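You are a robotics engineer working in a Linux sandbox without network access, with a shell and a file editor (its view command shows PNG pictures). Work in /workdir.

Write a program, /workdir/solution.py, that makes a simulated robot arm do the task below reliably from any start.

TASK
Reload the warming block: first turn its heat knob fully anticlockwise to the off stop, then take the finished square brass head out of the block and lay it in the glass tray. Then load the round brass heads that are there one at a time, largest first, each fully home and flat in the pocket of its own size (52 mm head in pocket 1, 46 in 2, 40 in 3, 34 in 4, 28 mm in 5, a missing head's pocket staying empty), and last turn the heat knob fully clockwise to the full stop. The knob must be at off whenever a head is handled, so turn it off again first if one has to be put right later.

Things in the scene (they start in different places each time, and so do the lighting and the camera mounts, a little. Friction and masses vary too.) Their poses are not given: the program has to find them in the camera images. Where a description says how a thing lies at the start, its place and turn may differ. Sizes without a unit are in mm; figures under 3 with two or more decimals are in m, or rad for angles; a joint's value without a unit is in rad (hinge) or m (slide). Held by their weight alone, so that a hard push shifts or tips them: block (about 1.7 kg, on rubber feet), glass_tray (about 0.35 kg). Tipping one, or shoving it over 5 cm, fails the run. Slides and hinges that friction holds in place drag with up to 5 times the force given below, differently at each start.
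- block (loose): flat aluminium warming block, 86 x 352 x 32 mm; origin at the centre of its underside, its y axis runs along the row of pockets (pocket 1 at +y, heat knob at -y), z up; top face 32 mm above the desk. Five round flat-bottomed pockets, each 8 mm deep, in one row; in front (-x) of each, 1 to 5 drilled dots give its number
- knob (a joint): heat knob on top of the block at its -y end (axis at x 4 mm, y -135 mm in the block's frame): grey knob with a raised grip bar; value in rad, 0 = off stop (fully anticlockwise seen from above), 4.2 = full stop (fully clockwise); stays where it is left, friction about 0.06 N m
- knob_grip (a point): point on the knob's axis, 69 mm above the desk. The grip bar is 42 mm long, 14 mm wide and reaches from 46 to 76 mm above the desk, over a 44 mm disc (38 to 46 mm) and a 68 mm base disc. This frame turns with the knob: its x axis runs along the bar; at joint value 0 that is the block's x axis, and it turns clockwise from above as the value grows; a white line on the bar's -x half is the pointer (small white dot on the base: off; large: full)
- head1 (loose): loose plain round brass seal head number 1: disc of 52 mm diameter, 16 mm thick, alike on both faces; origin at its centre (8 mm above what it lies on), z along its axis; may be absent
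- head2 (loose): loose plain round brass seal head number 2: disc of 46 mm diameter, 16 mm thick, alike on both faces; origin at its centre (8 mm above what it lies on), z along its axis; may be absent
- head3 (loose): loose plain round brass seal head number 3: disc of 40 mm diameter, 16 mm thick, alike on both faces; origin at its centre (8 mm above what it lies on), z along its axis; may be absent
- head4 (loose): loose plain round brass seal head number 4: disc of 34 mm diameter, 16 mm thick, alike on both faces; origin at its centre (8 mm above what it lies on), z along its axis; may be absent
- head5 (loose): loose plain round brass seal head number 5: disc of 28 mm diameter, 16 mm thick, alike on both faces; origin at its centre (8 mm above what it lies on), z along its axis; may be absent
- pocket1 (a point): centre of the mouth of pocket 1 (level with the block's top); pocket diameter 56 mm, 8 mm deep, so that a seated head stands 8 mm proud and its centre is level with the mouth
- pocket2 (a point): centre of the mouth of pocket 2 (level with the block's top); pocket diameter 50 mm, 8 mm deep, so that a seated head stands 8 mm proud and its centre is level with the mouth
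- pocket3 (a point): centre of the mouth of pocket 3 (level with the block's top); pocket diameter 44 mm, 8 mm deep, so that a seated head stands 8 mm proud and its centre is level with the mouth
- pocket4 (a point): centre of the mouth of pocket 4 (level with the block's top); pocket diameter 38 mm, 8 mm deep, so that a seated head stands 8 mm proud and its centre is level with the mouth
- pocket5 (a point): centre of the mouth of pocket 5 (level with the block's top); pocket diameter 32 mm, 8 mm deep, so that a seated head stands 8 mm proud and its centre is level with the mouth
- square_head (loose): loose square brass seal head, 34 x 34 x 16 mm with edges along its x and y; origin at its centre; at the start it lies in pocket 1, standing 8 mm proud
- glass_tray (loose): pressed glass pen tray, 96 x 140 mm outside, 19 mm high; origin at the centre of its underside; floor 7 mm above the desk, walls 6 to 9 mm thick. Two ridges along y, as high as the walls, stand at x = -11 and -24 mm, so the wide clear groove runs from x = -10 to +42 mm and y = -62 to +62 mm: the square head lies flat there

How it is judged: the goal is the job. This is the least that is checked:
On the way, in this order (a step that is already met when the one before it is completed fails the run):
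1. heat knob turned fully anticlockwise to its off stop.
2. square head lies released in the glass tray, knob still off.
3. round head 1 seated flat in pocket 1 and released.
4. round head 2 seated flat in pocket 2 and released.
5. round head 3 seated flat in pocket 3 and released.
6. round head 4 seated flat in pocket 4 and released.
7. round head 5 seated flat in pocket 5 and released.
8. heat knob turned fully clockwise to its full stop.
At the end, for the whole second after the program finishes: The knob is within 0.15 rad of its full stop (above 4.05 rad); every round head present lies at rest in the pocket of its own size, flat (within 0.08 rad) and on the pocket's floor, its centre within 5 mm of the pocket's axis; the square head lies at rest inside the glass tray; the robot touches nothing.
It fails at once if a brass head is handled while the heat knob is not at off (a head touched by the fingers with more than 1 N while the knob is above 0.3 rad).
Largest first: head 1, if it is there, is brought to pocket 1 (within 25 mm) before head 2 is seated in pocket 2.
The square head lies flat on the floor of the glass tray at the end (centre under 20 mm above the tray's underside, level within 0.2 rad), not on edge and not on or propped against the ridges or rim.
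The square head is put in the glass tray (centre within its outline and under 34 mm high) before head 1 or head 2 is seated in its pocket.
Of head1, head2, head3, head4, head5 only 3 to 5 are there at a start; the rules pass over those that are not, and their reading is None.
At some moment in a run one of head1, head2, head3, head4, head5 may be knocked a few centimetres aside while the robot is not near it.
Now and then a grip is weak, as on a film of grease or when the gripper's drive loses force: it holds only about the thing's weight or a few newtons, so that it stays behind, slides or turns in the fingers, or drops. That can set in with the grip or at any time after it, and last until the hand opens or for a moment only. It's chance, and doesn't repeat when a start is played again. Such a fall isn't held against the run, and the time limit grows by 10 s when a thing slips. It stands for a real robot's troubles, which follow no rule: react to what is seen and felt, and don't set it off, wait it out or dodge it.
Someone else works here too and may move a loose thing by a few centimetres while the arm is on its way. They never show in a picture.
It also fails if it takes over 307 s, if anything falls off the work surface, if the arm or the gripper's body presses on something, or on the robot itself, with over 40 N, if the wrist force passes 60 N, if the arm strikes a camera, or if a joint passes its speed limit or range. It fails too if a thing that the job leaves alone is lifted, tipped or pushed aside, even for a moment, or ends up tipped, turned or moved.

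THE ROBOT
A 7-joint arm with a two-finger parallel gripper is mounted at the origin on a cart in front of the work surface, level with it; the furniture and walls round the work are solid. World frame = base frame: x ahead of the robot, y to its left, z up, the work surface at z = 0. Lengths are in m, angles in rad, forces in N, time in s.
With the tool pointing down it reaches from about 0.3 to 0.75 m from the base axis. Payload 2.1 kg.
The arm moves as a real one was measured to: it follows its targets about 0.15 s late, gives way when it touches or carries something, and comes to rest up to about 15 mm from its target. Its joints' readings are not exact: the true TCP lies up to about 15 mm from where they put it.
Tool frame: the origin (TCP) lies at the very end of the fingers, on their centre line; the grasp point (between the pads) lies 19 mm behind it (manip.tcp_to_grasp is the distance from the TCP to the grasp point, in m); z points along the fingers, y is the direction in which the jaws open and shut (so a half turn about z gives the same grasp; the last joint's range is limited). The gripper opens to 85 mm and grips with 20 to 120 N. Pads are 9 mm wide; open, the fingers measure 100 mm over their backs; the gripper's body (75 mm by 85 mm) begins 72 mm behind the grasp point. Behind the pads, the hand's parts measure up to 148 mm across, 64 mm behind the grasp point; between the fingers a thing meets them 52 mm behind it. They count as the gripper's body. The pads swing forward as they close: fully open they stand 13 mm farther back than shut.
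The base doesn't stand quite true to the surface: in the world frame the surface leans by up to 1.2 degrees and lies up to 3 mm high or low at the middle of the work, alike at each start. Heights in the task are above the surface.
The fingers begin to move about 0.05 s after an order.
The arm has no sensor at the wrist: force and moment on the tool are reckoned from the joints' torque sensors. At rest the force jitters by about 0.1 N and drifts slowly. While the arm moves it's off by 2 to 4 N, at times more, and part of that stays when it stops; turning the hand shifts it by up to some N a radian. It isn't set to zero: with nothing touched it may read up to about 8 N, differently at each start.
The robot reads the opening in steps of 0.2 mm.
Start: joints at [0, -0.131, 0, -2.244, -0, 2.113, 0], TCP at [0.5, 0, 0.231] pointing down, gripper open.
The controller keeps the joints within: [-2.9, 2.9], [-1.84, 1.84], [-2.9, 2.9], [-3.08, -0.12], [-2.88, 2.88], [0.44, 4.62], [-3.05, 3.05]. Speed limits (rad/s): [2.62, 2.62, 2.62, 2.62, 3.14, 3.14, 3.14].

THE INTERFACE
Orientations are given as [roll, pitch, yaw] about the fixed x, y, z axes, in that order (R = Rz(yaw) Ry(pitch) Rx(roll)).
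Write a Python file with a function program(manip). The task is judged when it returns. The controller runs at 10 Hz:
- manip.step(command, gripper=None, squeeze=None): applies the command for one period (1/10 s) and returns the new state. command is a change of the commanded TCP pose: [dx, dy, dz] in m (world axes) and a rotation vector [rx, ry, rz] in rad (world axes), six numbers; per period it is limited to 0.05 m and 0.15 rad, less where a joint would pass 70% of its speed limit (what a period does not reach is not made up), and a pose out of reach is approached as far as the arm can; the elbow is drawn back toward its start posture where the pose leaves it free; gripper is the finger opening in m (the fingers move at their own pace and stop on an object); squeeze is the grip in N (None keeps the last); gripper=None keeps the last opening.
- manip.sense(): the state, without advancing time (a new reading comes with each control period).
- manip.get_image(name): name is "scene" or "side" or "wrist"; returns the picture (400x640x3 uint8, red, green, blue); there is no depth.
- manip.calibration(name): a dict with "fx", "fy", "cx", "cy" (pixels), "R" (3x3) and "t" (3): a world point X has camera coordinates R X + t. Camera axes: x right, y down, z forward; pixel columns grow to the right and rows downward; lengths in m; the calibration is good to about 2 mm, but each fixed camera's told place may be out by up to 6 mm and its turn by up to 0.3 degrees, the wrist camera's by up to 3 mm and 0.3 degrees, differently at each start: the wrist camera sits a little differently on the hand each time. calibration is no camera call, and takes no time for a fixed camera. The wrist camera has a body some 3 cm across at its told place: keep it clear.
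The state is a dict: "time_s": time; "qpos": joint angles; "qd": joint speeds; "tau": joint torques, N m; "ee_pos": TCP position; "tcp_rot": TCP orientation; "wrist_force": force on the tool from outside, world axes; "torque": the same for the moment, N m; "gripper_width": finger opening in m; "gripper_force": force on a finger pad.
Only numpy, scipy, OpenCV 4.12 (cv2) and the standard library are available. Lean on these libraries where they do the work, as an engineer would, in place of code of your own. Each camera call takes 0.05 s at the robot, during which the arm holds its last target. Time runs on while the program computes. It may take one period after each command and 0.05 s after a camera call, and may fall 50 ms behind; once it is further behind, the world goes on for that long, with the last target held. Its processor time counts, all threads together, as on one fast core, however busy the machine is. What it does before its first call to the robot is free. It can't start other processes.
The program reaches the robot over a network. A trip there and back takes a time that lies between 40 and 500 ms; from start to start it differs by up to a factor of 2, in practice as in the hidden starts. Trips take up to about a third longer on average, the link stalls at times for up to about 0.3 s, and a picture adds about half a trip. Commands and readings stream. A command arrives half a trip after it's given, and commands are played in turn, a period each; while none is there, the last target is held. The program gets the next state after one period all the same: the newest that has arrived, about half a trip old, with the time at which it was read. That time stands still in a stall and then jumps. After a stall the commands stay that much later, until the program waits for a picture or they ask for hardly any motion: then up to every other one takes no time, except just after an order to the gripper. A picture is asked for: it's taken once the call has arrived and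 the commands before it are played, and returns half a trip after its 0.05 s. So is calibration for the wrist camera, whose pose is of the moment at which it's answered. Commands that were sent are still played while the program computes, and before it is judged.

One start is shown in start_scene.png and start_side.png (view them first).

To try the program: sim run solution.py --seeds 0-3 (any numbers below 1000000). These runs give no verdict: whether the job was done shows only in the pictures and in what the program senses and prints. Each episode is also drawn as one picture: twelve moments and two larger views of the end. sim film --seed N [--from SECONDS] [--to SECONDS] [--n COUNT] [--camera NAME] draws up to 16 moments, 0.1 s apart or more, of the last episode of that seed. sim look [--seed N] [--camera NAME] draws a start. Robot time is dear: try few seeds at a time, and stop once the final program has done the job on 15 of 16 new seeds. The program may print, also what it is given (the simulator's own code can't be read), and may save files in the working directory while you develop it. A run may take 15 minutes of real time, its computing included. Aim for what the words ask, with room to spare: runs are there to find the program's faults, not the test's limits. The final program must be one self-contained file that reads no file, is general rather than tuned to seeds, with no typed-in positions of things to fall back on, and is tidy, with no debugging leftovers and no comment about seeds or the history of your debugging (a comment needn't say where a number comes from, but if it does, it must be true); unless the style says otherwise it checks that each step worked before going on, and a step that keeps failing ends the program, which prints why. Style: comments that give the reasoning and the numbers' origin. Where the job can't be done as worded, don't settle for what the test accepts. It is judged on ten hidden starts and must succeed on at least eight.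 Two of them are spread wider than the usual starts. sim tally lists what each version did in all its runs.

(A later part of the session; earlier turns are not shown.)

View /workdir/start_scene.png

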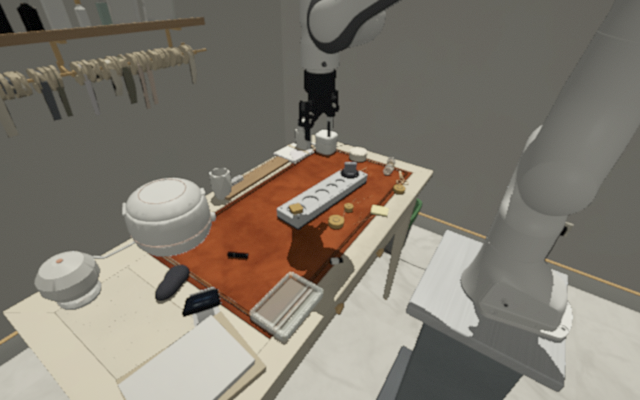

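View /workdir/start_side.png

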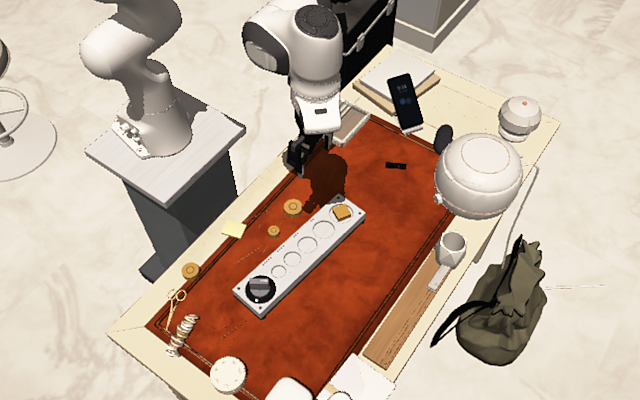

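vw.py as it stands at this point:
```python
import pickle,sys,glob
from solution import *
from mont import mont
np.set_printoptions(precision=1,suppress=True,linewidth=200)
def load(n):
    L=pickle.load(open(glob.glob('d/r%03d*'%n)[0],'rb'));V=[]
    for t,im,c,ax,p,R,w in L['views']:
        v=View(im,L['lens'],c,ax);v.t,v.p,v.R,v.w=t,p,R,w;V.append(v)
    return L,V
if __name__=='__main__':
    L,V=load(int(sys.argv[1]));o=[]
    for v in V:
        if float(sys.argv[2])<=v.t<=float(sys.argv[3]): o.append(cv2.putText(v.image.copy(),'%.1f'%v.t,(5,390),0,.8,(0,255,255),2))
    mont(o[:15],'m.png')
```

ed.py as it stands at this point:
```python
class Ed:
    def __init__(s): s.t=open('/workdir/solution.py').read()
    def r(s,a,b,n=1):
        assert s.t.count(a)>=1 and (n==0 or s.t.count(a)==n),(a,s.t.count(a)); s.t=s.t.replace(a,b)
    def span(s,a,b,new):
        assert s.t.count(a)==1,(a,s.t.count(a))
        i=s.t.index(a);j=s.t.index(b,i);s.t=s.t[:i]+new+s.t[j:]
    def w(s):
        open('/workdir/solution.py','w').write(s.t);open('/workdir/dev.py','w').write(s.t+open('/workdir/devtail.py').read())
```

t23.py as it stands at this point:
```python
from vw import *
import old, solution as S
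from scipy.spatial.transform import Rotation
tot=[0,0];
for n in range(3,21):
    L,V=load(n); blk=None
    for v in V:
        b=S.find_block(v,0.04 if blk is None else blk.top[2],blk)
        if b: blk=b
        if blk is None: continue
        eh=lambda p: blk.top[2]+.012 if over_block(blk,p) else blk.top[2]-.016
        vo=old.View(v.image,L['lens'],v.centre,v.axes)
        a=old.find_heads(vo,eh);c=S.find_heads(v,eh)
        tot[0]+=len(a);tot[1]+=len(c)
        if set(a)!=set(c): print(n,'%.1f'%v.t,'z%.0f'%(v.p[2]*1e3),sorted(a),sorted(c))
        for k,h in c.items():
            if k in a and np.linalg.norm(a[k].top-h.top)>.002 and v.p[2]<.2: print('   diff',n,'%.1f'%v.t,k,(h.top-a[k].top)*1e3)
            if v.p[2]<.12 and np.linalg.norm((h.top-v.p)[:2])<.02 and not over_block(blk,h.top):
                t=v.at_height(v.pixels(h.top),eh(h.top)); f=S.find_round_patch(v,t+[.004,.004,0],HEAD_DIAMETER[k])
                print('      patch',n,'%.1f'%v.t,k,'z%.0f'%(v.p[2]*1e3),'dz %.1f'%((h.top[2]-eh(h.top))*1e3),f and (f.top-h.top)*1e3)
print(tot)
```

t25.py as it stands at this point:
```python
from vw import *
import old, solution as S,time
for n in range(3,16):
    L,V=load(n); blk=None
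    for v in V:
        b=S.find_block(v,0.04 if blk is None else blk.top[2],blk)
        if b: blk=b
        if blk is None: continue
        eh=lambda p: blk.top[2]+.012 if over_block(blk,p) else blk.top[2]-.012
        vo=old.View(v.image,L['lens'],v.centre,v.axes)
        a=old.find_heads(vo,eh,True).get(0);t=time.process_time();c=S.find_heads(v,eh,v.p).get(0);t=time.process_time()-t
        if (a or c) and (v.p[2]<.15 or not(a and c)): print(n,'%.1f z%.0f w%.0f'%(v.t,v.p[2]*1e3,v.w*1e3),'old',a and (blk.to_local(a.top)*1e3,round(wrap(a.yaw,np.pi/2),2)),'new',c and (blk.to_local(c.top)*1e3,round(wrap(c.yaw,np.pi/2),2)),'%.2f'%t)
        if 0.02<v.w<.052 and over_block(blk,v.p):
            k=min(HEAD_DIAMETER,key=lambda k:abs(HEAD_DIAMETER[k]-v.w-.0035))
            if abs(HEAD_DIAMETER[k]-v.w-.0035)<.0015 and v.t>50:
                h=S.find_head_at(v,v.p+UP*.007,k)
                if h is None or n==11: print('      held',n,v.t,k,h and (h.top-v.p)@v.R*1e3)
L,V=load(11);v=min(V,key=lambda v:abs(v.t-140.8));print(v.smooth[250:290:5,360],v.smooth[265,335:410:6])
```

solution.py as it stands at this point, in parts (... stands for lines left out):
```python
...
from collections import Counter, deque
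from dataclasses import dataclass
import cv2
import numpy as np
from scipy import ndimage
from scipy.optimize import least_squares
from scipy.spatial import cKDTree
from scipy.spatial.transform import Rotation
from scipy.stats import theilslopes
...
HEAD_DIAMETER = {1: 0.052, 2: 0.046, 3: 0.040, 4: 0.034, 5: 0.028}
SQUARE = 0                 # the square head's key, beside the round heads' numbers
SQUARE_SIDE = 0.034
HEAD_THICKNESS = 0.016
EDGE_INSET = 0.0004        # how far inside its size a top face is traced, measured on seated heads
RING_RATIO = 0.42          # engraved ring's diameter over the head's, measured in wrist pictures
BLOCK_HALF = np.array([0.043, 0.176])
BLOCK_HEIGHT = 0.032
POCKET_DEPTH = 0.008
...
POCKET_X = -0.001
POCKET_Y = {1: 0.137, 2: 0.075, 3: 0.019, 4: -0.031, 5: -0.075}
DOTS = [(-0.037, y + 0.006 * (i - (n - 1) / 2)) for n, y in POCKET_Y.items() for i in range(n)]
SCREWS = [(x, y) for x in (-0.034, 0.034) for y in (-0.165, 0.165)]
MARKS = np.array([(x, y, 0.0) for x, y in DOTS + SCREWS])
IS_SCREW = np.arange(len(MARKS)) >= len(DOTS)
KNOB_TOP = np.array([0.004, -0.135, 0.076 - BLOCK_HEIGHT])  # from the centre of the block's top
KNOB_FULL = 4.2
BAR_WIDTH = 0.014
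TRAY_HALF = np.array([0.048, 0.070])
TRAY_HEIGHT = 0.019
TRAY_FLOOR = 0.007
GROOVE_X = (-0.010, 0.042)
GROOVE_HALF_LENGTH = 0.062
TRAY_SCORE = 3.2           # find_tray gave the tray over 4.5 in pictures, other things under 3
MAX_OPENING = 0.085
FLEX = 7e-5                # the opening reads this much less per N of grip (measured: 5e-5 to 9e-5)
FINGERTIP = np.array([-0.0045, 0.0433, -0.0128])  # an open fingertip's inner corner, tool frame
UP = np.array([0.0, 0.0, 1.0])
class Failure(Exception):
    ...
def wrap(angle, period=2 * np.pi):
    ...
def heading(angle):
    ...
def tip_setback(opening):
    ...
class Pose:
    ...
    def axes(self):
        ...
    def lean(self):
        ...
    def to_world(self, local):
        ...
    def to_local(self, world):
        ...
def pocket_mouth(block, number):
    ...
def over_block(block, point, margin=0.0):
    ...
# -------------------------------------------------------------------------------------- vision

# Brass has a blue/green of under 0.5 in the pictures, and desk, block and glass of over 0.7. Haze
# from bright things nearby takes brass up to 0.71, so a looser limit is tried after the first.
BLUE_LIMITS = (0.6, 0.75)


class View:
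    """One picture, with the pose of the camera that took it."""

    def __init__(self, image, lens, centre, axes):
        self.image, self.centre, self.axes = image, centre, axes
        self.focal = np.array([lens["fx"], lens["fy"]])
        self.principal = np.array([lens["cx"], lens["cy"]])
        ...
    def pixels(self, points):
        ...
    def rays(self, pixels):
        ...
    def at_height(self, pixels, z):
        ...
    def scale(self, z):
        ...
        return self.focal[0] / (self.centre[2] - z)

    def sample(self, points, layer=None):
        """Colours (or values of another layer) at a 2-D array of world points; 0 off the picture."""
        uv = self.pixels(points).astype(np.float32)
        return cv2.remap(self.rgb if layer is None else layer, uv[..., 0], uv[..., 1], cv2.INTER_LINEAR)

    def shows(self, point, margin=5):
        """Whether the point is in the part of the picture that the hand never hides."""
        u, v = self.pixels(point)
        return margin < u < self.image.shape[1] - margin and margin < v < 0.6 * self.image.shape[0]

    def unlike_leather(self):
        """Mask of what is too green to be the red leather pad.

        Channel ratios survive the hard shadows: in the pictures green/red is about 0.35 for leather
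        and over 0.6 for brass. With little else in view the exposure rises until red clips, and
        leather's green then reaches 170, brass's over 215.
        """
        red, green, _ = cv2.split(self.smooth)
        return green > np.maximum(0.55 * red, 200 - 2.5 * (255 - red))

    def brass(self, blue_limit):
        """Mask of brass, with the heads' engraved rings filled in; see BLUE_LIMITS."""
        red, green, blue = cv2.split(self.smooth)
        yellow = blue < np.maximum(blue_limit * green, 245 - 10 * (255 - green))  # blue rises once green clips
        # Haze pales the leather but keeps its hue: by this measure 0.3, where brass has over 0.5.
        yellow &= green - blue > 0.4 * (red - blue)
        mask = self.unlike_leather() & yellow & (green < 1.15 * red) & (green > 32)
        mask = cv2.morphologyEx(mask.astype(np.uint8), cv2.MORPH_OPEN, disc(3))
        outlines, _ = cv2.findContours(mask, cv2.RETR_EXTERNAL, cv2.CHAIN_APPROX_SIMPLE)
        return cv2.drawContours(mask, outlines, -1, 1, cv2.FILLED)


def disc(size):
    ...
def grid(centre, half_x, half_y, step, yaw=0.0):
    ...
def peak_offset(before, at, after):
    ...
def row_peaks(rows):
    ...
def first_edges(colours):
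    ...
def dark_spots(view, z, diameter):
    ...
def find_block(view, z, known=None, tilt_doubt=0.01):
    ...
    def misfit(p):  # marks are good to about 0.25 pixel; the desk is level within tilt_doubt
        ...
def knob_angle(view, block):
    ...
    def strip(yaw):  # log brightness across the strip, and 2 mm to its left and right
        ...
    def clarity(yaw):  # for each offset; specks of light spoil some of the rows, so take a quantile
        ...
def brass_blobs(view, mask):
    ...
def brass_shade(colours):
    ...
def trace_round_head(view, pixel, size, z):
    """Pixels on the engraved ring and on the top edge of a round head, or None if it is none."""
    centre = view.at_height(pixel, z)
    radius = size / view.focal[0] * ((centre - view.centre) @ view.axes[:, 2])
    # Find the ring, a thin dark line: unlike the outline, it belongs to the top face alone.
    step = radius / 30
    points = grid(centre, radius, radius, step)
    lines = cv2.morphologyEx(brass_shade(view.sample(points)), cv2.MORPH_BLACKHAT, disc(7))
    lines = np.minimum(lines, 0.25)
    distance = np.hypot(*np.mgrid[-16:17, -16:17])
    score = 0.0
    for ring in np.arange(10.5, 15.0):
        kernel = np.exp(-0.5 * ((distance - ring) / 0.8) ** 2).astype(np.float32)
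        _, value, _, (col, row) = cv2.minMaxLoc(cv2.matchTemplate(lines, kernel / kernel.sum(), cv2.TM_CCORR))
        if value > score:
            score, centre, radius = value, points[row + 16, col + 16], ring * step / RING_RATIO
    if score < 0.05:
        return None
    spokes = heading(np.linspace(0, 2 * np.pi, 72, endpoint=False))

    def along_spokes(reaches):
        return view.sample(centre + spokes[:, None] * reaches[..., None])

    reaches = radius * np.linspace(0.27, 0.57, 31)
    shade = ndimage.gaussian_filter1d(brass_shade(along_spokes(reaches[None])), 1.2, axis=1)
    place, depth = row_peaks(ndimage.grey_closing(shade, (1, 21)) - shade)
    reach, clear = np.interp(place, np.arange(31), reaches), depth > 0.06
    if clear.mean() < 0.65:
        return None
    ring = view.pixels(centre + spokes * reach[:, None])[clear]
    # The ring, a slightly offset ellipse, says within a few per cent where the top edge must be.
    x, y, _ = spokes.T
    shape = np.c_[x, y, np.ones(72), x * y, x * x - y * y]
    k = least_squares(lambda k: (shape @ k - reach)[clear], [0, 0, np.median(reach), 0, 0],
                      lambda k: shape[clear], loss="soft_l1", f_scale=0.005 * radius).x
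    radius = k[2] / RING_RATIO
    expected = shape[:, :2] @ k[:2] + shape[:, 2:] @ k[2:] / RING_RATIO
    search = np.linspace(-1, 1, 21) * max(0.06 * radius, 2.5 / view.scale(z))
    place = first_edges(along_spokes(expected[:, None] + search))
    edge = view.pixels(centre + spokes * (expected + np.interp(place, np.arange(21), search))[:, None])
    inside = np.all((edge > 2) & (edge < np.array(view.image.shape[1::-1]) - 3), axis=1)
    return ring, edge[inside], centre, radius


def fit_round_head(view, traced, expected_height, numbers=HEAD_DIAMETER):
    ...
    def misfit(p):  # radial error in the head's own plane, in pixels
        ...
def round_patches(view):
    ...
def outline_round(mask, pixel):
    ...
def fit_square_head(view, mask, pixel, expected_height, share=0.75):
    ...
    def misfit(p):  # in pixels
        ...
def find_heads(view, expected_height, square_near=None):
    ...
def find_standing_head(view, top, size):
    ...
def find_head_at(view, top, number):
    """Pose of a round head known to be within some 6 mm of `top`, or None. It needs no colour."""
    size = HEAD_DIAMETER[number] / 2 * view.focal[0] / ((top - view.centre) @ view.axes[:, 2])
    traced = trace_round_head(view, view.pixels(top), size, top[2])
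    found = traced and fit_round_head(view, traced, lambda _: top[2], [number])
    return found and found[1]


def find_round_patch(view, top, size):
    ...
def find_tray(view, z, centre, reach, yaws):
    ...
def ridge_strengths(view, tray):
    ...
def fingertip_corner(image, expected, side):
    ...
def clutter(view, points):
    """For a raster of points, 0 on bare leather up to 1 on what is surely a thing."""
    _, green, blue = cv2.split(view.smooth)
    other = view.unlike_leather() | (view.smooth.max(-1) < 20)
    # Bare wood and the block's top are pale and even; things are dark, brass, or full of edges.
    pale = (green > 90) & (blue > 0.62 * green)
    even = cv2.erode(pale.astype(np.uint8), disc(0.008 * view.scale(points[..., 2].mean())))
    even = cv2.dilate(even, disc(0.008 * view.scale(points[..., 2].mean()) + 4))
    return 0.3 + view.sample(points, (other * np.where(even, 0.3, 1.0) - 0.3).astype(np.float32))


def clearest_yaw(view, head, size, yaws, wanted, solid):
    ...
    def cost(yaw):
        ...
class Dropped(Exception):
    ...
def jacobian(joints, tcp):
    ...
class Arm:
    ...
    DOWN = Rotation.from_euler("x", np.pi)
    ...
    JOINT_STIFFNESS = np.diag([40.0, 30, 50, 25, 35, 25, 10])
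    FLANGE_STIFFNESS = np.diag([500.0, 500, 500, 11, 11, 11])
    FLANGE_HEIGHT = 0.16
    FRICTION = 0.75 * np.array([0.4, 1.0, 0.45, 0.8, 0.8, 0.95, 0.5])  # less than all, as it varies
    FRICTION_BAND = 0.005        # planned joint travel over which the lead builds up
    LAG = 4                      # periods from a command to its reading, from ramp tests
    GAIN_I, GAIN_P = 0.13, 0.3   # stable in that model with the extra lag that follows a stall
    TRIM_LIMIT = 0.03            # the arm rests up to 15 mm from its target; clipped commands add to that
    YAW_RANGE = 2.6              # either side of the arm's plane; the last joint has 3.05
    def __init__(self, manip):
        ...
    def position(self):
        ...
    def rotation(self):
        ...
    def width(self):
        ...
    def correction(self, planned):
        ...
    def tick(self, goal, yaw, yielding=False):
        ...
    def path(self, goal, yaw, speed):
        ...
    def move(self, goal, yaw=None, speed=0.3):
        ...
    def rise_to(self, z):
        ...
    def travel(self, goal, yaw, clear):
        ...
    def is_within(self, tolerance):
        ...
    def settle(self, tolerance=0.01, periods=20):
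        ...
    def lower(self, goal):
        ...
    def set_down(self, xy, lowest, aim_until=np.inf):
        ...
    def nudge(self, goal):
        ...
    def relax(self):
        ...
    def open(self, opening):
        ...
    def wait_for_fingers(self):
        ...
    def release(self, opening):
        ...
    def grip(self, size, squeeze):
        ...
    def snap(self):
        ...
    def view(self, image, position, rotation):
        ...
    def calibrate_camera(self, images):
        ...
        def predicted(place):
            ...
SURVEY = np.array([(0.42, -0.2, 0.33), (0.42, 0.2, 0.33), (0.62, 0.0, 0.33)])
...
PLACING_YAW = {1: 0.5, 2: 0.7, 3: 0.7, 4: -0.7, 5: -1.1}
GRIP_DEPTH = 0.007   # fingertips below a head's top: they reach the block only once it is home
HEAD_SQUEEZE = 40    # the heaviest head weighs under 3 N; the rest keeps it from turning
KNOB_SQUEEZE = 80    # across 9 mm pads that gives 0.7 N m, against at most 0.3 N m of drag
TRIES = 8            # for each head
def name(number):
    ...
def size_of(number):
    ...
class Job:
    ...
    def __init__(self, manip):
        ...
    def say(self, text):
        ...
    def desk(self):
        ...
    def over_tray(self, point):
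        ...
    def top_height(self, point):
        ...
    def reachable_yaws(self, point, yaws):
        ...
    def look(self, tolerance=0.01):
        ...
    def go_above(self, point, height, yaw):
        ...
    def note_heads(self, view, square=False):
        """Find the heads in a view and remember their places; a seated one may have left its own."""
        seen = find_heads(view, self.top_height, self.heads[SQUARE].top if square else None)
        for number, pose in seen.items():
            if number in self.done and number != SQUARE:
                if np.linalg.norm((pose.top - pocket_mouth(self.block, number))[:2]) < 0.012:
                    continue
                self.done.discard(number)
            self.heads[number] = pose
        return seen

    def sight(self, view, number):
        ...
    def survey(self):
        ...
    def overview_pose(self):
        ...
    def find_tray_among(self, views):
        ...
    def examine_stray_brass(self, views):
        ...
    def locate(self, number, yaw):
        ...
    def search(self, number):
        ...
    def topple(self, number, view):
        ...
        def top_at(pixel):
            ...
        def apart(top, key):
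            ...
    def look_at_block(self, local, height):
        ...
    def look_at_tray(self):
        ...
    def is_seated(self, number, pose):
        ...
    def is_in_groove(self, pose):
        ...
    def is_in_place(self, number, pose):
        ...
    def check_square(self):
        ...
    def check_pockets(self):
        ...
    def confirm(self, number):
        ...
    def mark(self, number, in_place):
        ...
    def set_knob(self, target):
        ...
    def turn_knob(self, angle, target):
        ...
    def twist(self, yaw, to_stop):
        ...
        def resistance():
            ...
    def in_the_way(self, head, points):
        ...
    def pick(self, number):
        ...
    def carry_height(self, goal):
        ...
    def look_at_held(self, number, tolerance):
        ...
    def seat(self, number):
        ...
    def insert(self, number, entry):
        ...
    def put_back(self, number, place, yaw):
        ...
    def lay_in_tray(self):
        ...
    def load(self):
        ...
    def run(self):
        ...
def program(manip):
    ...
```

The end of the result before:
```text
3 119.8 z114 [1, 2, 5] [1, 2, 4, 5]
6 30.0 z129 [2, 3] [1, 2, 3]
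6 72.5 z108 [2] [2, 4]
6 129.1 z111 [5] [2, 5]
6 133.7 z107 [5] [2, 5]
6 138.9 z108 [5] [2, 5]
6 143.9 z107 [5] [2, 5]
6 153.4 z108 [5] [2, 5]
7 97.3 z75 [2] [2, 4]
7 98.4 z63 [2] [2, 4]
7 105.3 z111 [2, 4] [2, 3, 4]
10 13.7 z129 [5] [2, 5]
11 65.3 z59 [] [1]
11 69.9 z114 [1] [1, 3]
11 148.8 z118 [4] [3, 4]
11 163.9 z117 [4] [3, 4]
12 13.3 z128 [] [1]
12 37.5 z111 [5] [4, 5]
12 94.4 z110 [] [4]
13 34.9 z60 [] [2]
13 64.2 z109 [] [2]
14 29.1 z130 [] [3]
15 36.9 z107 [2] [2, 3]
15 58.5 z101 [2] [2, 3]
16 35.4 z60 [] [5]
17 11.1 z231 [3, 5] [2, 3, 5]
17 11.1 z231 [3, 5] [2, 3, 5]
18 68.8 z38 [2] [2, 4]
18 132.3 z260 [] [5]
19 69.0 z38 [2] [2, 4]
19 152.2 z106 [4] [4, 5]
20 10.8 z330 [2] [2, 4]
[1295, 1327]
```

```bash
cd /workdir && cat > t28.py <<'E'
from vw import *
import old, solution as S
o=[]
for n in range(3,21):
    L,V=load(n); blk=None
    for v in V:
        b=S.find_block(v,0.04 if blk is None else blk.top[2],blk)
        if b: blk=b
        if blk is None: continue
        eh=lambda p: blk.top[2]+.012 if over_block(blk,p) else blk.top[2]-.016
        a=old.find_heads(old.View(v.image,L['lens'],v.centre,v.axes),eh);c=S.find_heads(v,eh)
        for k in set(c)-set(a):
            u,w=v.pixels(c[k].top).round().astype(int);im=cv2.copyMakeBorder(v.image,80,80,80,80,0)[w:w+160,u:u+160]
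            o.append(cv2.putText(cv2.resize(im,(240,240)),'%d %.0f h%d l%.2f'%(n,v.t,k,c[k].lean),(3,232),0,.6,(0,255,255),2))
o+=[o[0]*0]*(-len(o)%8)
cv2.imwrite('m.png',np.vstack([np.hstack(o[i:i+8]) for i in range(0,len(o),8)])[...,::-1])
E
python3 t28.py
```

View /workdir/m.png

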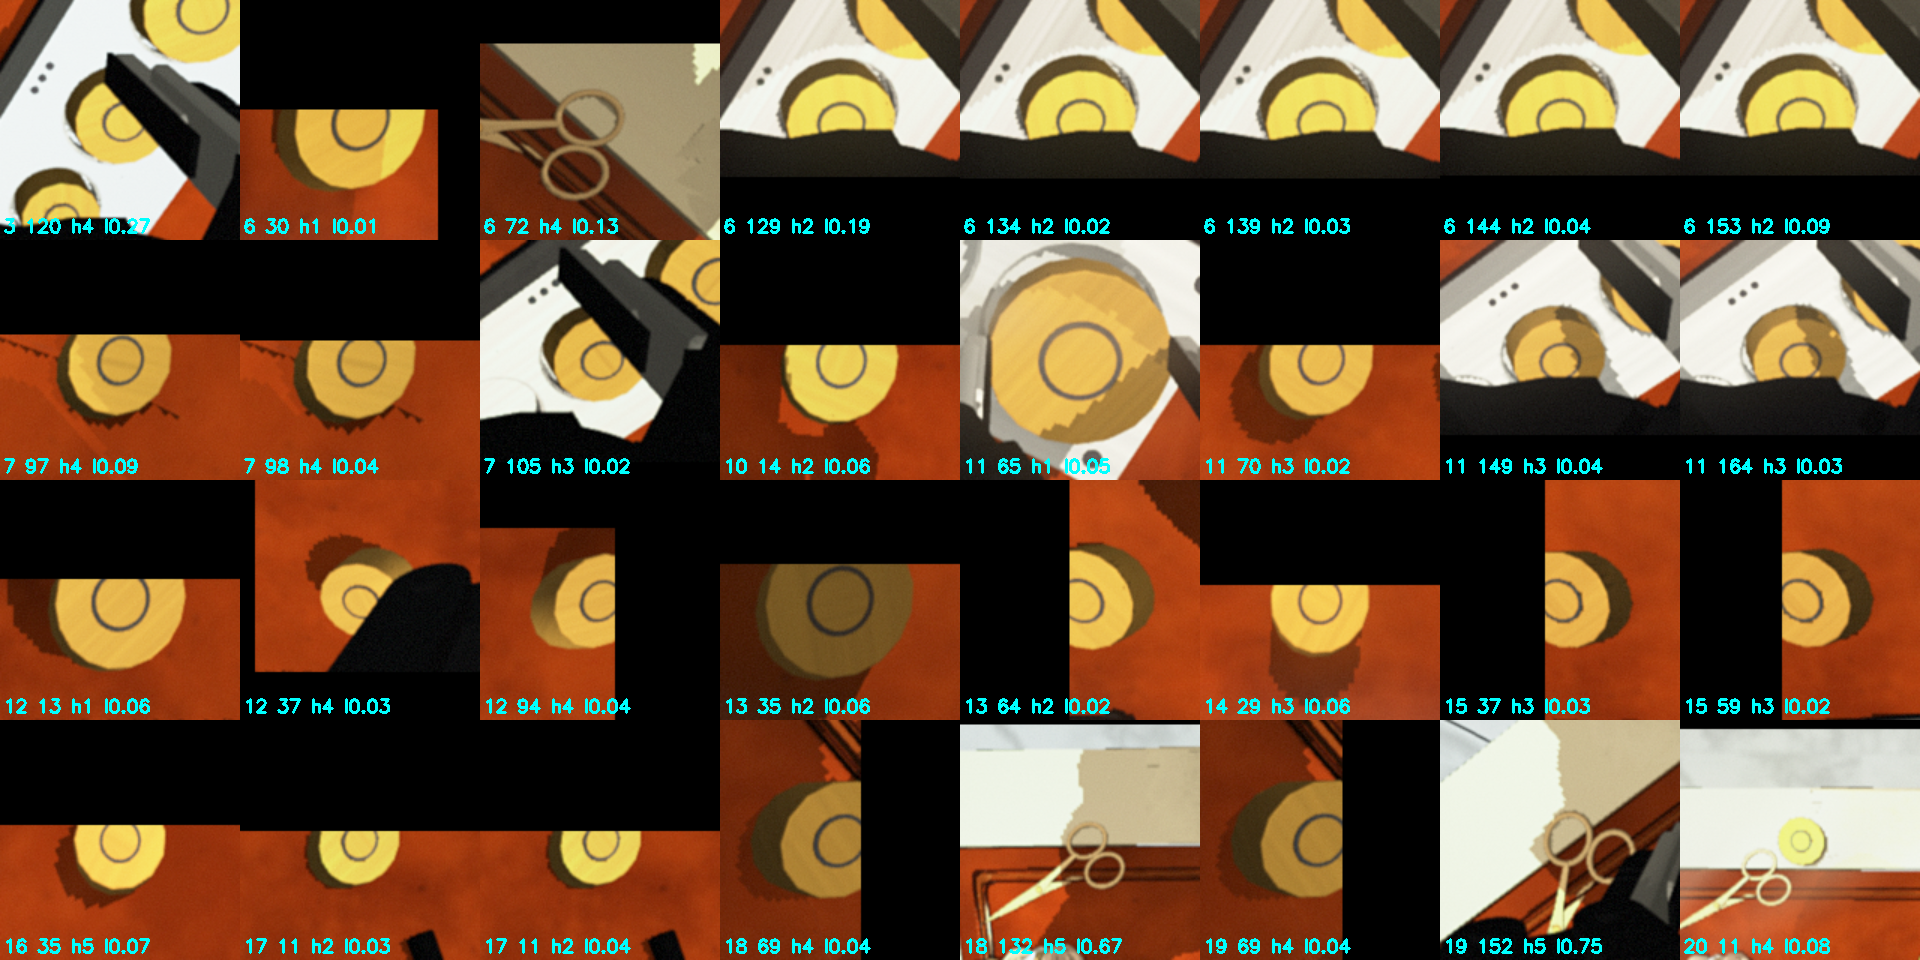

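```bash
cd /workdir && grep -n "\.shows(" solution.py; cat > e40.py <<'E'
from ed import Ed
e=Ed()
e.span('    def unlike_leather(self):','        mask = cv2.morphologyEx(mask.astype','''    def brass(self, blue_limit):
        """Mask of brass, with the heads' engraved rings filled in."""
        mask = is_brass(self.smooth, blue_limit)
''')
e.r('''class View:''','''def unlike_leather(colours):
    """Whether colours are too green to be the red leather pad.

    Channel ratios survive the hard shadows: in the pictures green/red is about 0.35 for leather
    and over 0.6 for brass. With little else in view the exposure rises until red clips, and
    leather's green then reaches 170, brass's over 215.
    """
    red, green, _ = cv2.split(colours)
    return green > np.maximum(0.55 * red, 200 - 2.5 * (255 - red))


def is_brass(colours, blue_limit):
    red, green, blue = cv2.split(colours)
    yellow = blue < np.maximum(blue_limit * green, 245 - 10 * (255 - green))  # blue rises once green clips
    # Haze pales the leather but keeps its hue: by this measure 0.3, where brass has over 0.5.
    yellow &= green - blue > 0.4 * (red - blue)
    return unlike_leather(colours) & yellow & (green < 1.15 * red) & (green > 32)


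class View:''')
e.r("view.unlike_leather()","unlike_leather(view.smooth)")
e.r('''    reaches = radius * np.linspace(0.27, 0.57, 31)
''','''    # Other things have rings too (scissors), but not in the middle of a brass face.
    if is_brass(along_spokes(radius * np.array([[0.15, 0.25, 0.6, 0.7, 0.8]])), 0.7).mean() < 0.6:
        return None
    reaches = radius * np.linspace(0.27, 0.57, 31)
''')
e.r("within some 6 mm of `top`, or None. It needs no colour.","within some 6 mm of `top`, or None. It needs no mask.")
e.r('''        for number, pose in seen.items():
''','''        for number, pose in seen.items():
            if number not in self.heads and not (view.shows(pose.top) and pose.lean < 0.2):
                continue  # a part of a head can be misjudged, and a phantom would never be found again
''')
e.span('    def shows(self','    def brass','''    def shows(self, point):
        """Whether the point is well inside the part of the picture that the hand never hides."""
        (u, v), (height, width) = self.pixels(point), self.image.shape[:2]
        return 20 < u < width - 20 and 20 < v < 0.6 * height

''')
e.w()
E
python3 e40.py; python3 t23.py | grep -v patch | grep -v diff | tr '\n' ';'; python3 t25.py 2>&1 | grep "held.*None"; cat dev.py sv.py > devs.py;  sim run devs.py --seeds 201,203,204,205,206,207,208,209,210,211,212,213 | grep -v "peaks\|printed\|level\|drawn"
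```

```text
3 119.8 z114 [1, 2, 5] [1, 2, 4, 5];6 30.0 z129 [2, 3] [1, 2, 3];6 129.1 z111 [5] [2, 5];6 133.7 z107 [5] [2, 5];6 138.9 z108 [5] [2, 5];6 143.9 z107 [5] [2, 5];6 153.4 z108 [5] [2, 5];7 97.3 z75 [2] [2, 4];7 98.4 z63 [2] [2, 4];7 105.3 z111 [2, 4] [2, 3, 4];10 13.7 z129 [5] [2, 5];11 65.3 z59 [] [1];11 69.9 z114 [1] [1, 3];11 148.8 z118 [4] [3, 4];11 163.9 z117 [4] [3, 4];12 13.3 z128 [] [1];12 37.5 z111 [5] [4, 5];12 94.4 z110 [] [4];13 34.9 z60 [] [2];13 64.2 z109 [] [2];14 29.1 z130 [] [3];15 36.9 z107 [2] [2, 3];15 58.5 z101 [2] [2, 3];16 35.4 z60 [] [5];17 11.1 z231 [3, 5] [2, 3, 5];17 11.1 z231 [3, 5] [2, 3, 5];18 68.8 z38 [2] [2, 4];19 69.0 z38 [2] [2, 4];20 10.8 z330 [2] [2, 4];[1295, 1324];seed 201: ran (21.64 s, 0.68 s of it while the program computed)
    cam True [-1.2 -1.2 -1.6]
     20.2 s  found the block, the tray and heads [1, 2, 4]
    {1: array([467., 203.,  32.]), 2: array([ 441., -232.,   28.]), 4: array([ 328., -302.,   27.]), 0: array([686., 134.,  53.])} block [685.1  -2.6  45.3] -0.01 tray [361.2 268.1  32.3] -0.07
    d/r021.pkl.760
seed 203: ran (21.82 s, 0.86 s of it while the program computed)
    cam False [0. 0. 0.]
     10.8 s  fingertips not made out: using the camera's told place
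     20.4 s  found the block, the tray and heads [1, 2, 3, 4, 5]
    {1: array([488.,  -7.,  21.]), 2: array([ 467., -144.,   20.]), 3: array([ 507., -290.,   20.]), 4: array([507., 112.,  30.]), 5: array([ 333., -259.,   26.]), 0: array([609.,  67.,  49.])} block [600.  -69.4  41. ] -0.07 tray [406. 312.  28.] -0.07
    d/r022.pkl.47
seed 204: ran (22.37 s, 0.67 s of it while the program computed)
    cam True [-1.1 -1.5 -1.8]
     21.0 s  found the block, the tray and heads [2, 4, 5]
    {2: array([437.,  28.,  27.]), 4: array([427., -41.,  23.]), 5: array([487., 201.,  30.]), 0: array([537., 101.,  51.])} block [534.  -37.   38.9] -0.02 tray [398.4 309.8  29.7] 0.13
    d/r023.pkl.92
seed 205: ran (27.8 s, 0.72 s of it while the program computed)
    cam True [ 1.7 -2.2  0.5]
     26.4 s  found the block, the tray and heads [1, 2, 5]
    {1: array([563., -50.,  19.]), 2: array([ 483., -252.,   28.]), 5: array([ 545., -182.,   36.]), 0: array([681.,  30.,  54.])} block [ 664.3 -105.6   46.3] -0.13 tray [458.9 230.   33.3] 0.13
    d/r024.pkl.9
seed 206: ran (27.79 s, 1.04 s of it while the program computed)
    cam True [ 0.4 -0.9 -1.8]
     26.4 s  found the block, the tray and heads [1, 2, 3, 5]
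    {1: array([ 454., -146.,   25.]), 3: array([557., 199.,  27.]), 5: array([ 434., -390.,   -0.]), 2: array([ 451., -289.,   30.]), 0: array([530.,  46.,  52.])} block [555.8 -83.   37.9] 0.15 tray [437.  259.   30.7] 0.03
    d/r027.pkl.434
seed 207: ran (22.55 s, 0.92 s of it while the program computed)
    cam True [ 1.5 -2.6 -0.7]
     21.1 s  found the block, the tray and heads [1, 2, 3, 4, 5]
    {1: array([459., 165.,  29.]), 2: array([ 454., -133.,   25.]), 3: array([ 468., -216.,   27.]), 4: array([475.,  78.,  29.]), 5: array([ 488., -326.,   27.]), 0: array([568., 127.,  51.])} block [576.4 -10.2  43.3] 0.05 tray [383.1 302.7  30.3] 0.03
    d/r026.pkl.851
seed 208: ran (21.26 s, 0.81 s of it while the program computed)
    cam True [0.2 0.7 1.1]
     19.9 s  found the block, the tray and heads [1, 2, 5]
    {1: array([ 456., -118.,   24.]), 2: array([497., 194.,  30.]), 5: array([457.,  33.,  17.]), 0: array([590.,  84.,  52.])} block [593.3 -53.3  43.9] 0.01 tray [357.3 291.9  30.9] 0.13
    d/r025.pkl.389
seed 209: ran (22.06 s, 0.83 s of it while the program computed)
    cam True [-0.9 -1.3  0.6]
     20.6 s  found the block, the tray and heads [1, 2, 3, 4, 5]
    {1: array([ 538., -121.,   36.]), 2: array([ 516., -225.,   26.]), 5: array([428.,  68.,  25.]), 3: array([ 482., -341.,   27.]), 4: array([565.,  31.,  30.]), 0: array([678.,  95.,  53.])} block [660.8 -40.7  45.1] -0.13 tray [374.5 287.4  32.1] 0.13
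    d/r028.pkl.208
seed 210: ran (25.34 s, 0.85 s of it while the program computed)
    cam True [-2.5  0.9 -1. ]
     23.9 s  found the block, the tray and heads [1, 2, 4, 5]
    {1: array([ 420., -116.,   27.]), 2: array([430.,  16.,  23.]), 4: array([ 366., -267.,   27.]), 5: array([544., 121.,  33.]), 0: array([529.,  42.,  52.])} block [527.4 -93.4  37.8] -0.01 tray [441.8 220.4  31.1] 0.13
    d/r032.pkl.575
seed 211: ran (20.12 s, 0.6 s of it while the program computed)
    cam True [ 0.3 -1.1 -0.6]
     18.7 s  found the block, the tray and heads [1, 3, 4, 5]
    {1: array([436., -27.,  30.]), 3: array([530., 212.,  10.]), 4: array([ 412., -207.,   28.]), 5: array([ 430., -143.,   28.]), 0: array([541.,  66.,  52.])} block [547.9 -70.4  43.9] 0.04 tray [363.6 309.5  30.9] -0.07
    d/r029.pkl.744
seed 212: ran (22.56 s, 0.83 s of it while the program computed)
    cam True [-3.8 -2.3 -0. ]
     21.1 s  found the block, the tray and heads [1, 2, 3, 4, 5]
    {1: array([516., 105.,  31.]), 2: array([ 378., -216.,   27.]), 3: array([520.,   5.,  24.]), 4: array([487., 212.,  34.]), 5: array([ 496., -131.,   27.]), 0: array([625., 143.,  52.])} block [637.6   6.9  44.5] 0.08 tray [420.3 327.   31.5] 0.13
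    d/r030.pkl.640
seed 213: ran (22.96 s, 0.85 s of it while the program computed)
    cam True [-1.6 -0.4 -0.3]
     21.6 s  found the block, the tray and heads [1, 3, 4, 5]
    {1: array([534., -79.,  30.]), 3: array([433.,  61.,  25.]), 4: array([472., -16.,  25.]), 5: array([ 381., -281.,   26.]), 0: array([665.,  48.,  54.])} block [661.3 -89.   46. ] -0.03 tray [436.9 245.9  33. ] 0.13
    d/r031.pkl.121
12 run
```

```bash
cd /workdir && cat > t29.py <<'E'
from vw import *
o=[]
for n in range(21,33):
    L,V=load(n);blk=find_block(V[-1],.04) 
    vs=[v for v in V if abs(v.p[2]-.33)<.01][-3:]
    eh=lambda p:.026
    for v in vs[:2]:
        im=v.image.copy()
        for k,h in find_heads(v,eh).items(): cv2.putText(im,str(k),tuple(v.pixels(h.top).astype(int)+[12,-12]),0,.8,(0,255,255),2)
        for px in round_patches(v): cv2.circle(im,tuple(px.astype(int)),3,(0,0,255),-1)
        o.append(cv2.resize(cv2.putText(im,str(n),(5,390),0,1,(0,255,255),2),(480,300),interpolation=cv2.INTER_AREA))
    print(n,[(v.p[:2]*1e3).round() for v in V if abs(v.p[2]-.21)<.015 and v.t>11.5])
cv2.imwrite('m.png',np.vstack([np.hstack(o[i:i+4]) for i in range(0,len(o),4)])[...,::-1])
L,V=load(22);b=np.max([v.image[...,0].astype(np.float32)-v.image[...,1] for v in V[:7]],0)
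cv2.imwrite('m2.png',cv2.resize(np.clip(b[210:310,210:540]*1.5,0,255).astype(np.uint8),None,fx=4,fy=4,interpolation=0))
E
python3 t29.py | sed 's/array//g'
```

View /workdir/m.png

View /workdir/m2.png

```text
21 [([ 339., -127.]), ([ 404., -516.]), ([ 417., -162.])]
22 [([ 345., -120.]), ([ 405., -516.]), ([ 354., -320.])]
23 [([ 348., -118.]), ([ 407., -521.]), ([ 355., -322.])]
24 [([ 348., -116.]), ([ 403., -513.]), ([ 352., -320.]), ([454., 228.])]
25 [([ 405., -515.]), ([ 355., -322.]), ([ 347., -102.])]
26 [([ 348., -116.]), ([ 405., -517.]), ([ 352., -321.])]
27 [([ 347., -116.]), ([433., 272.]), ([543., 174.]), ([ 409., -521.])]
28 [([ 346., -128.]), ([ 406., -516.]), ([ 357., -322.])]
29 [([ 404., -516.]), ([ 354., -323.])]
30 [([ 342., -129.]), ([ 405., -517.]), ([ 354., -322.])]
31 [([ 386., -266.]), ([ 347., -116.]), ([ 402., -516.]), ([ 355., -320.])]
32 [([ 345., -117.]), ([ 404., -520.]), ([321., -51.]), ([ 359., -329.])]
```

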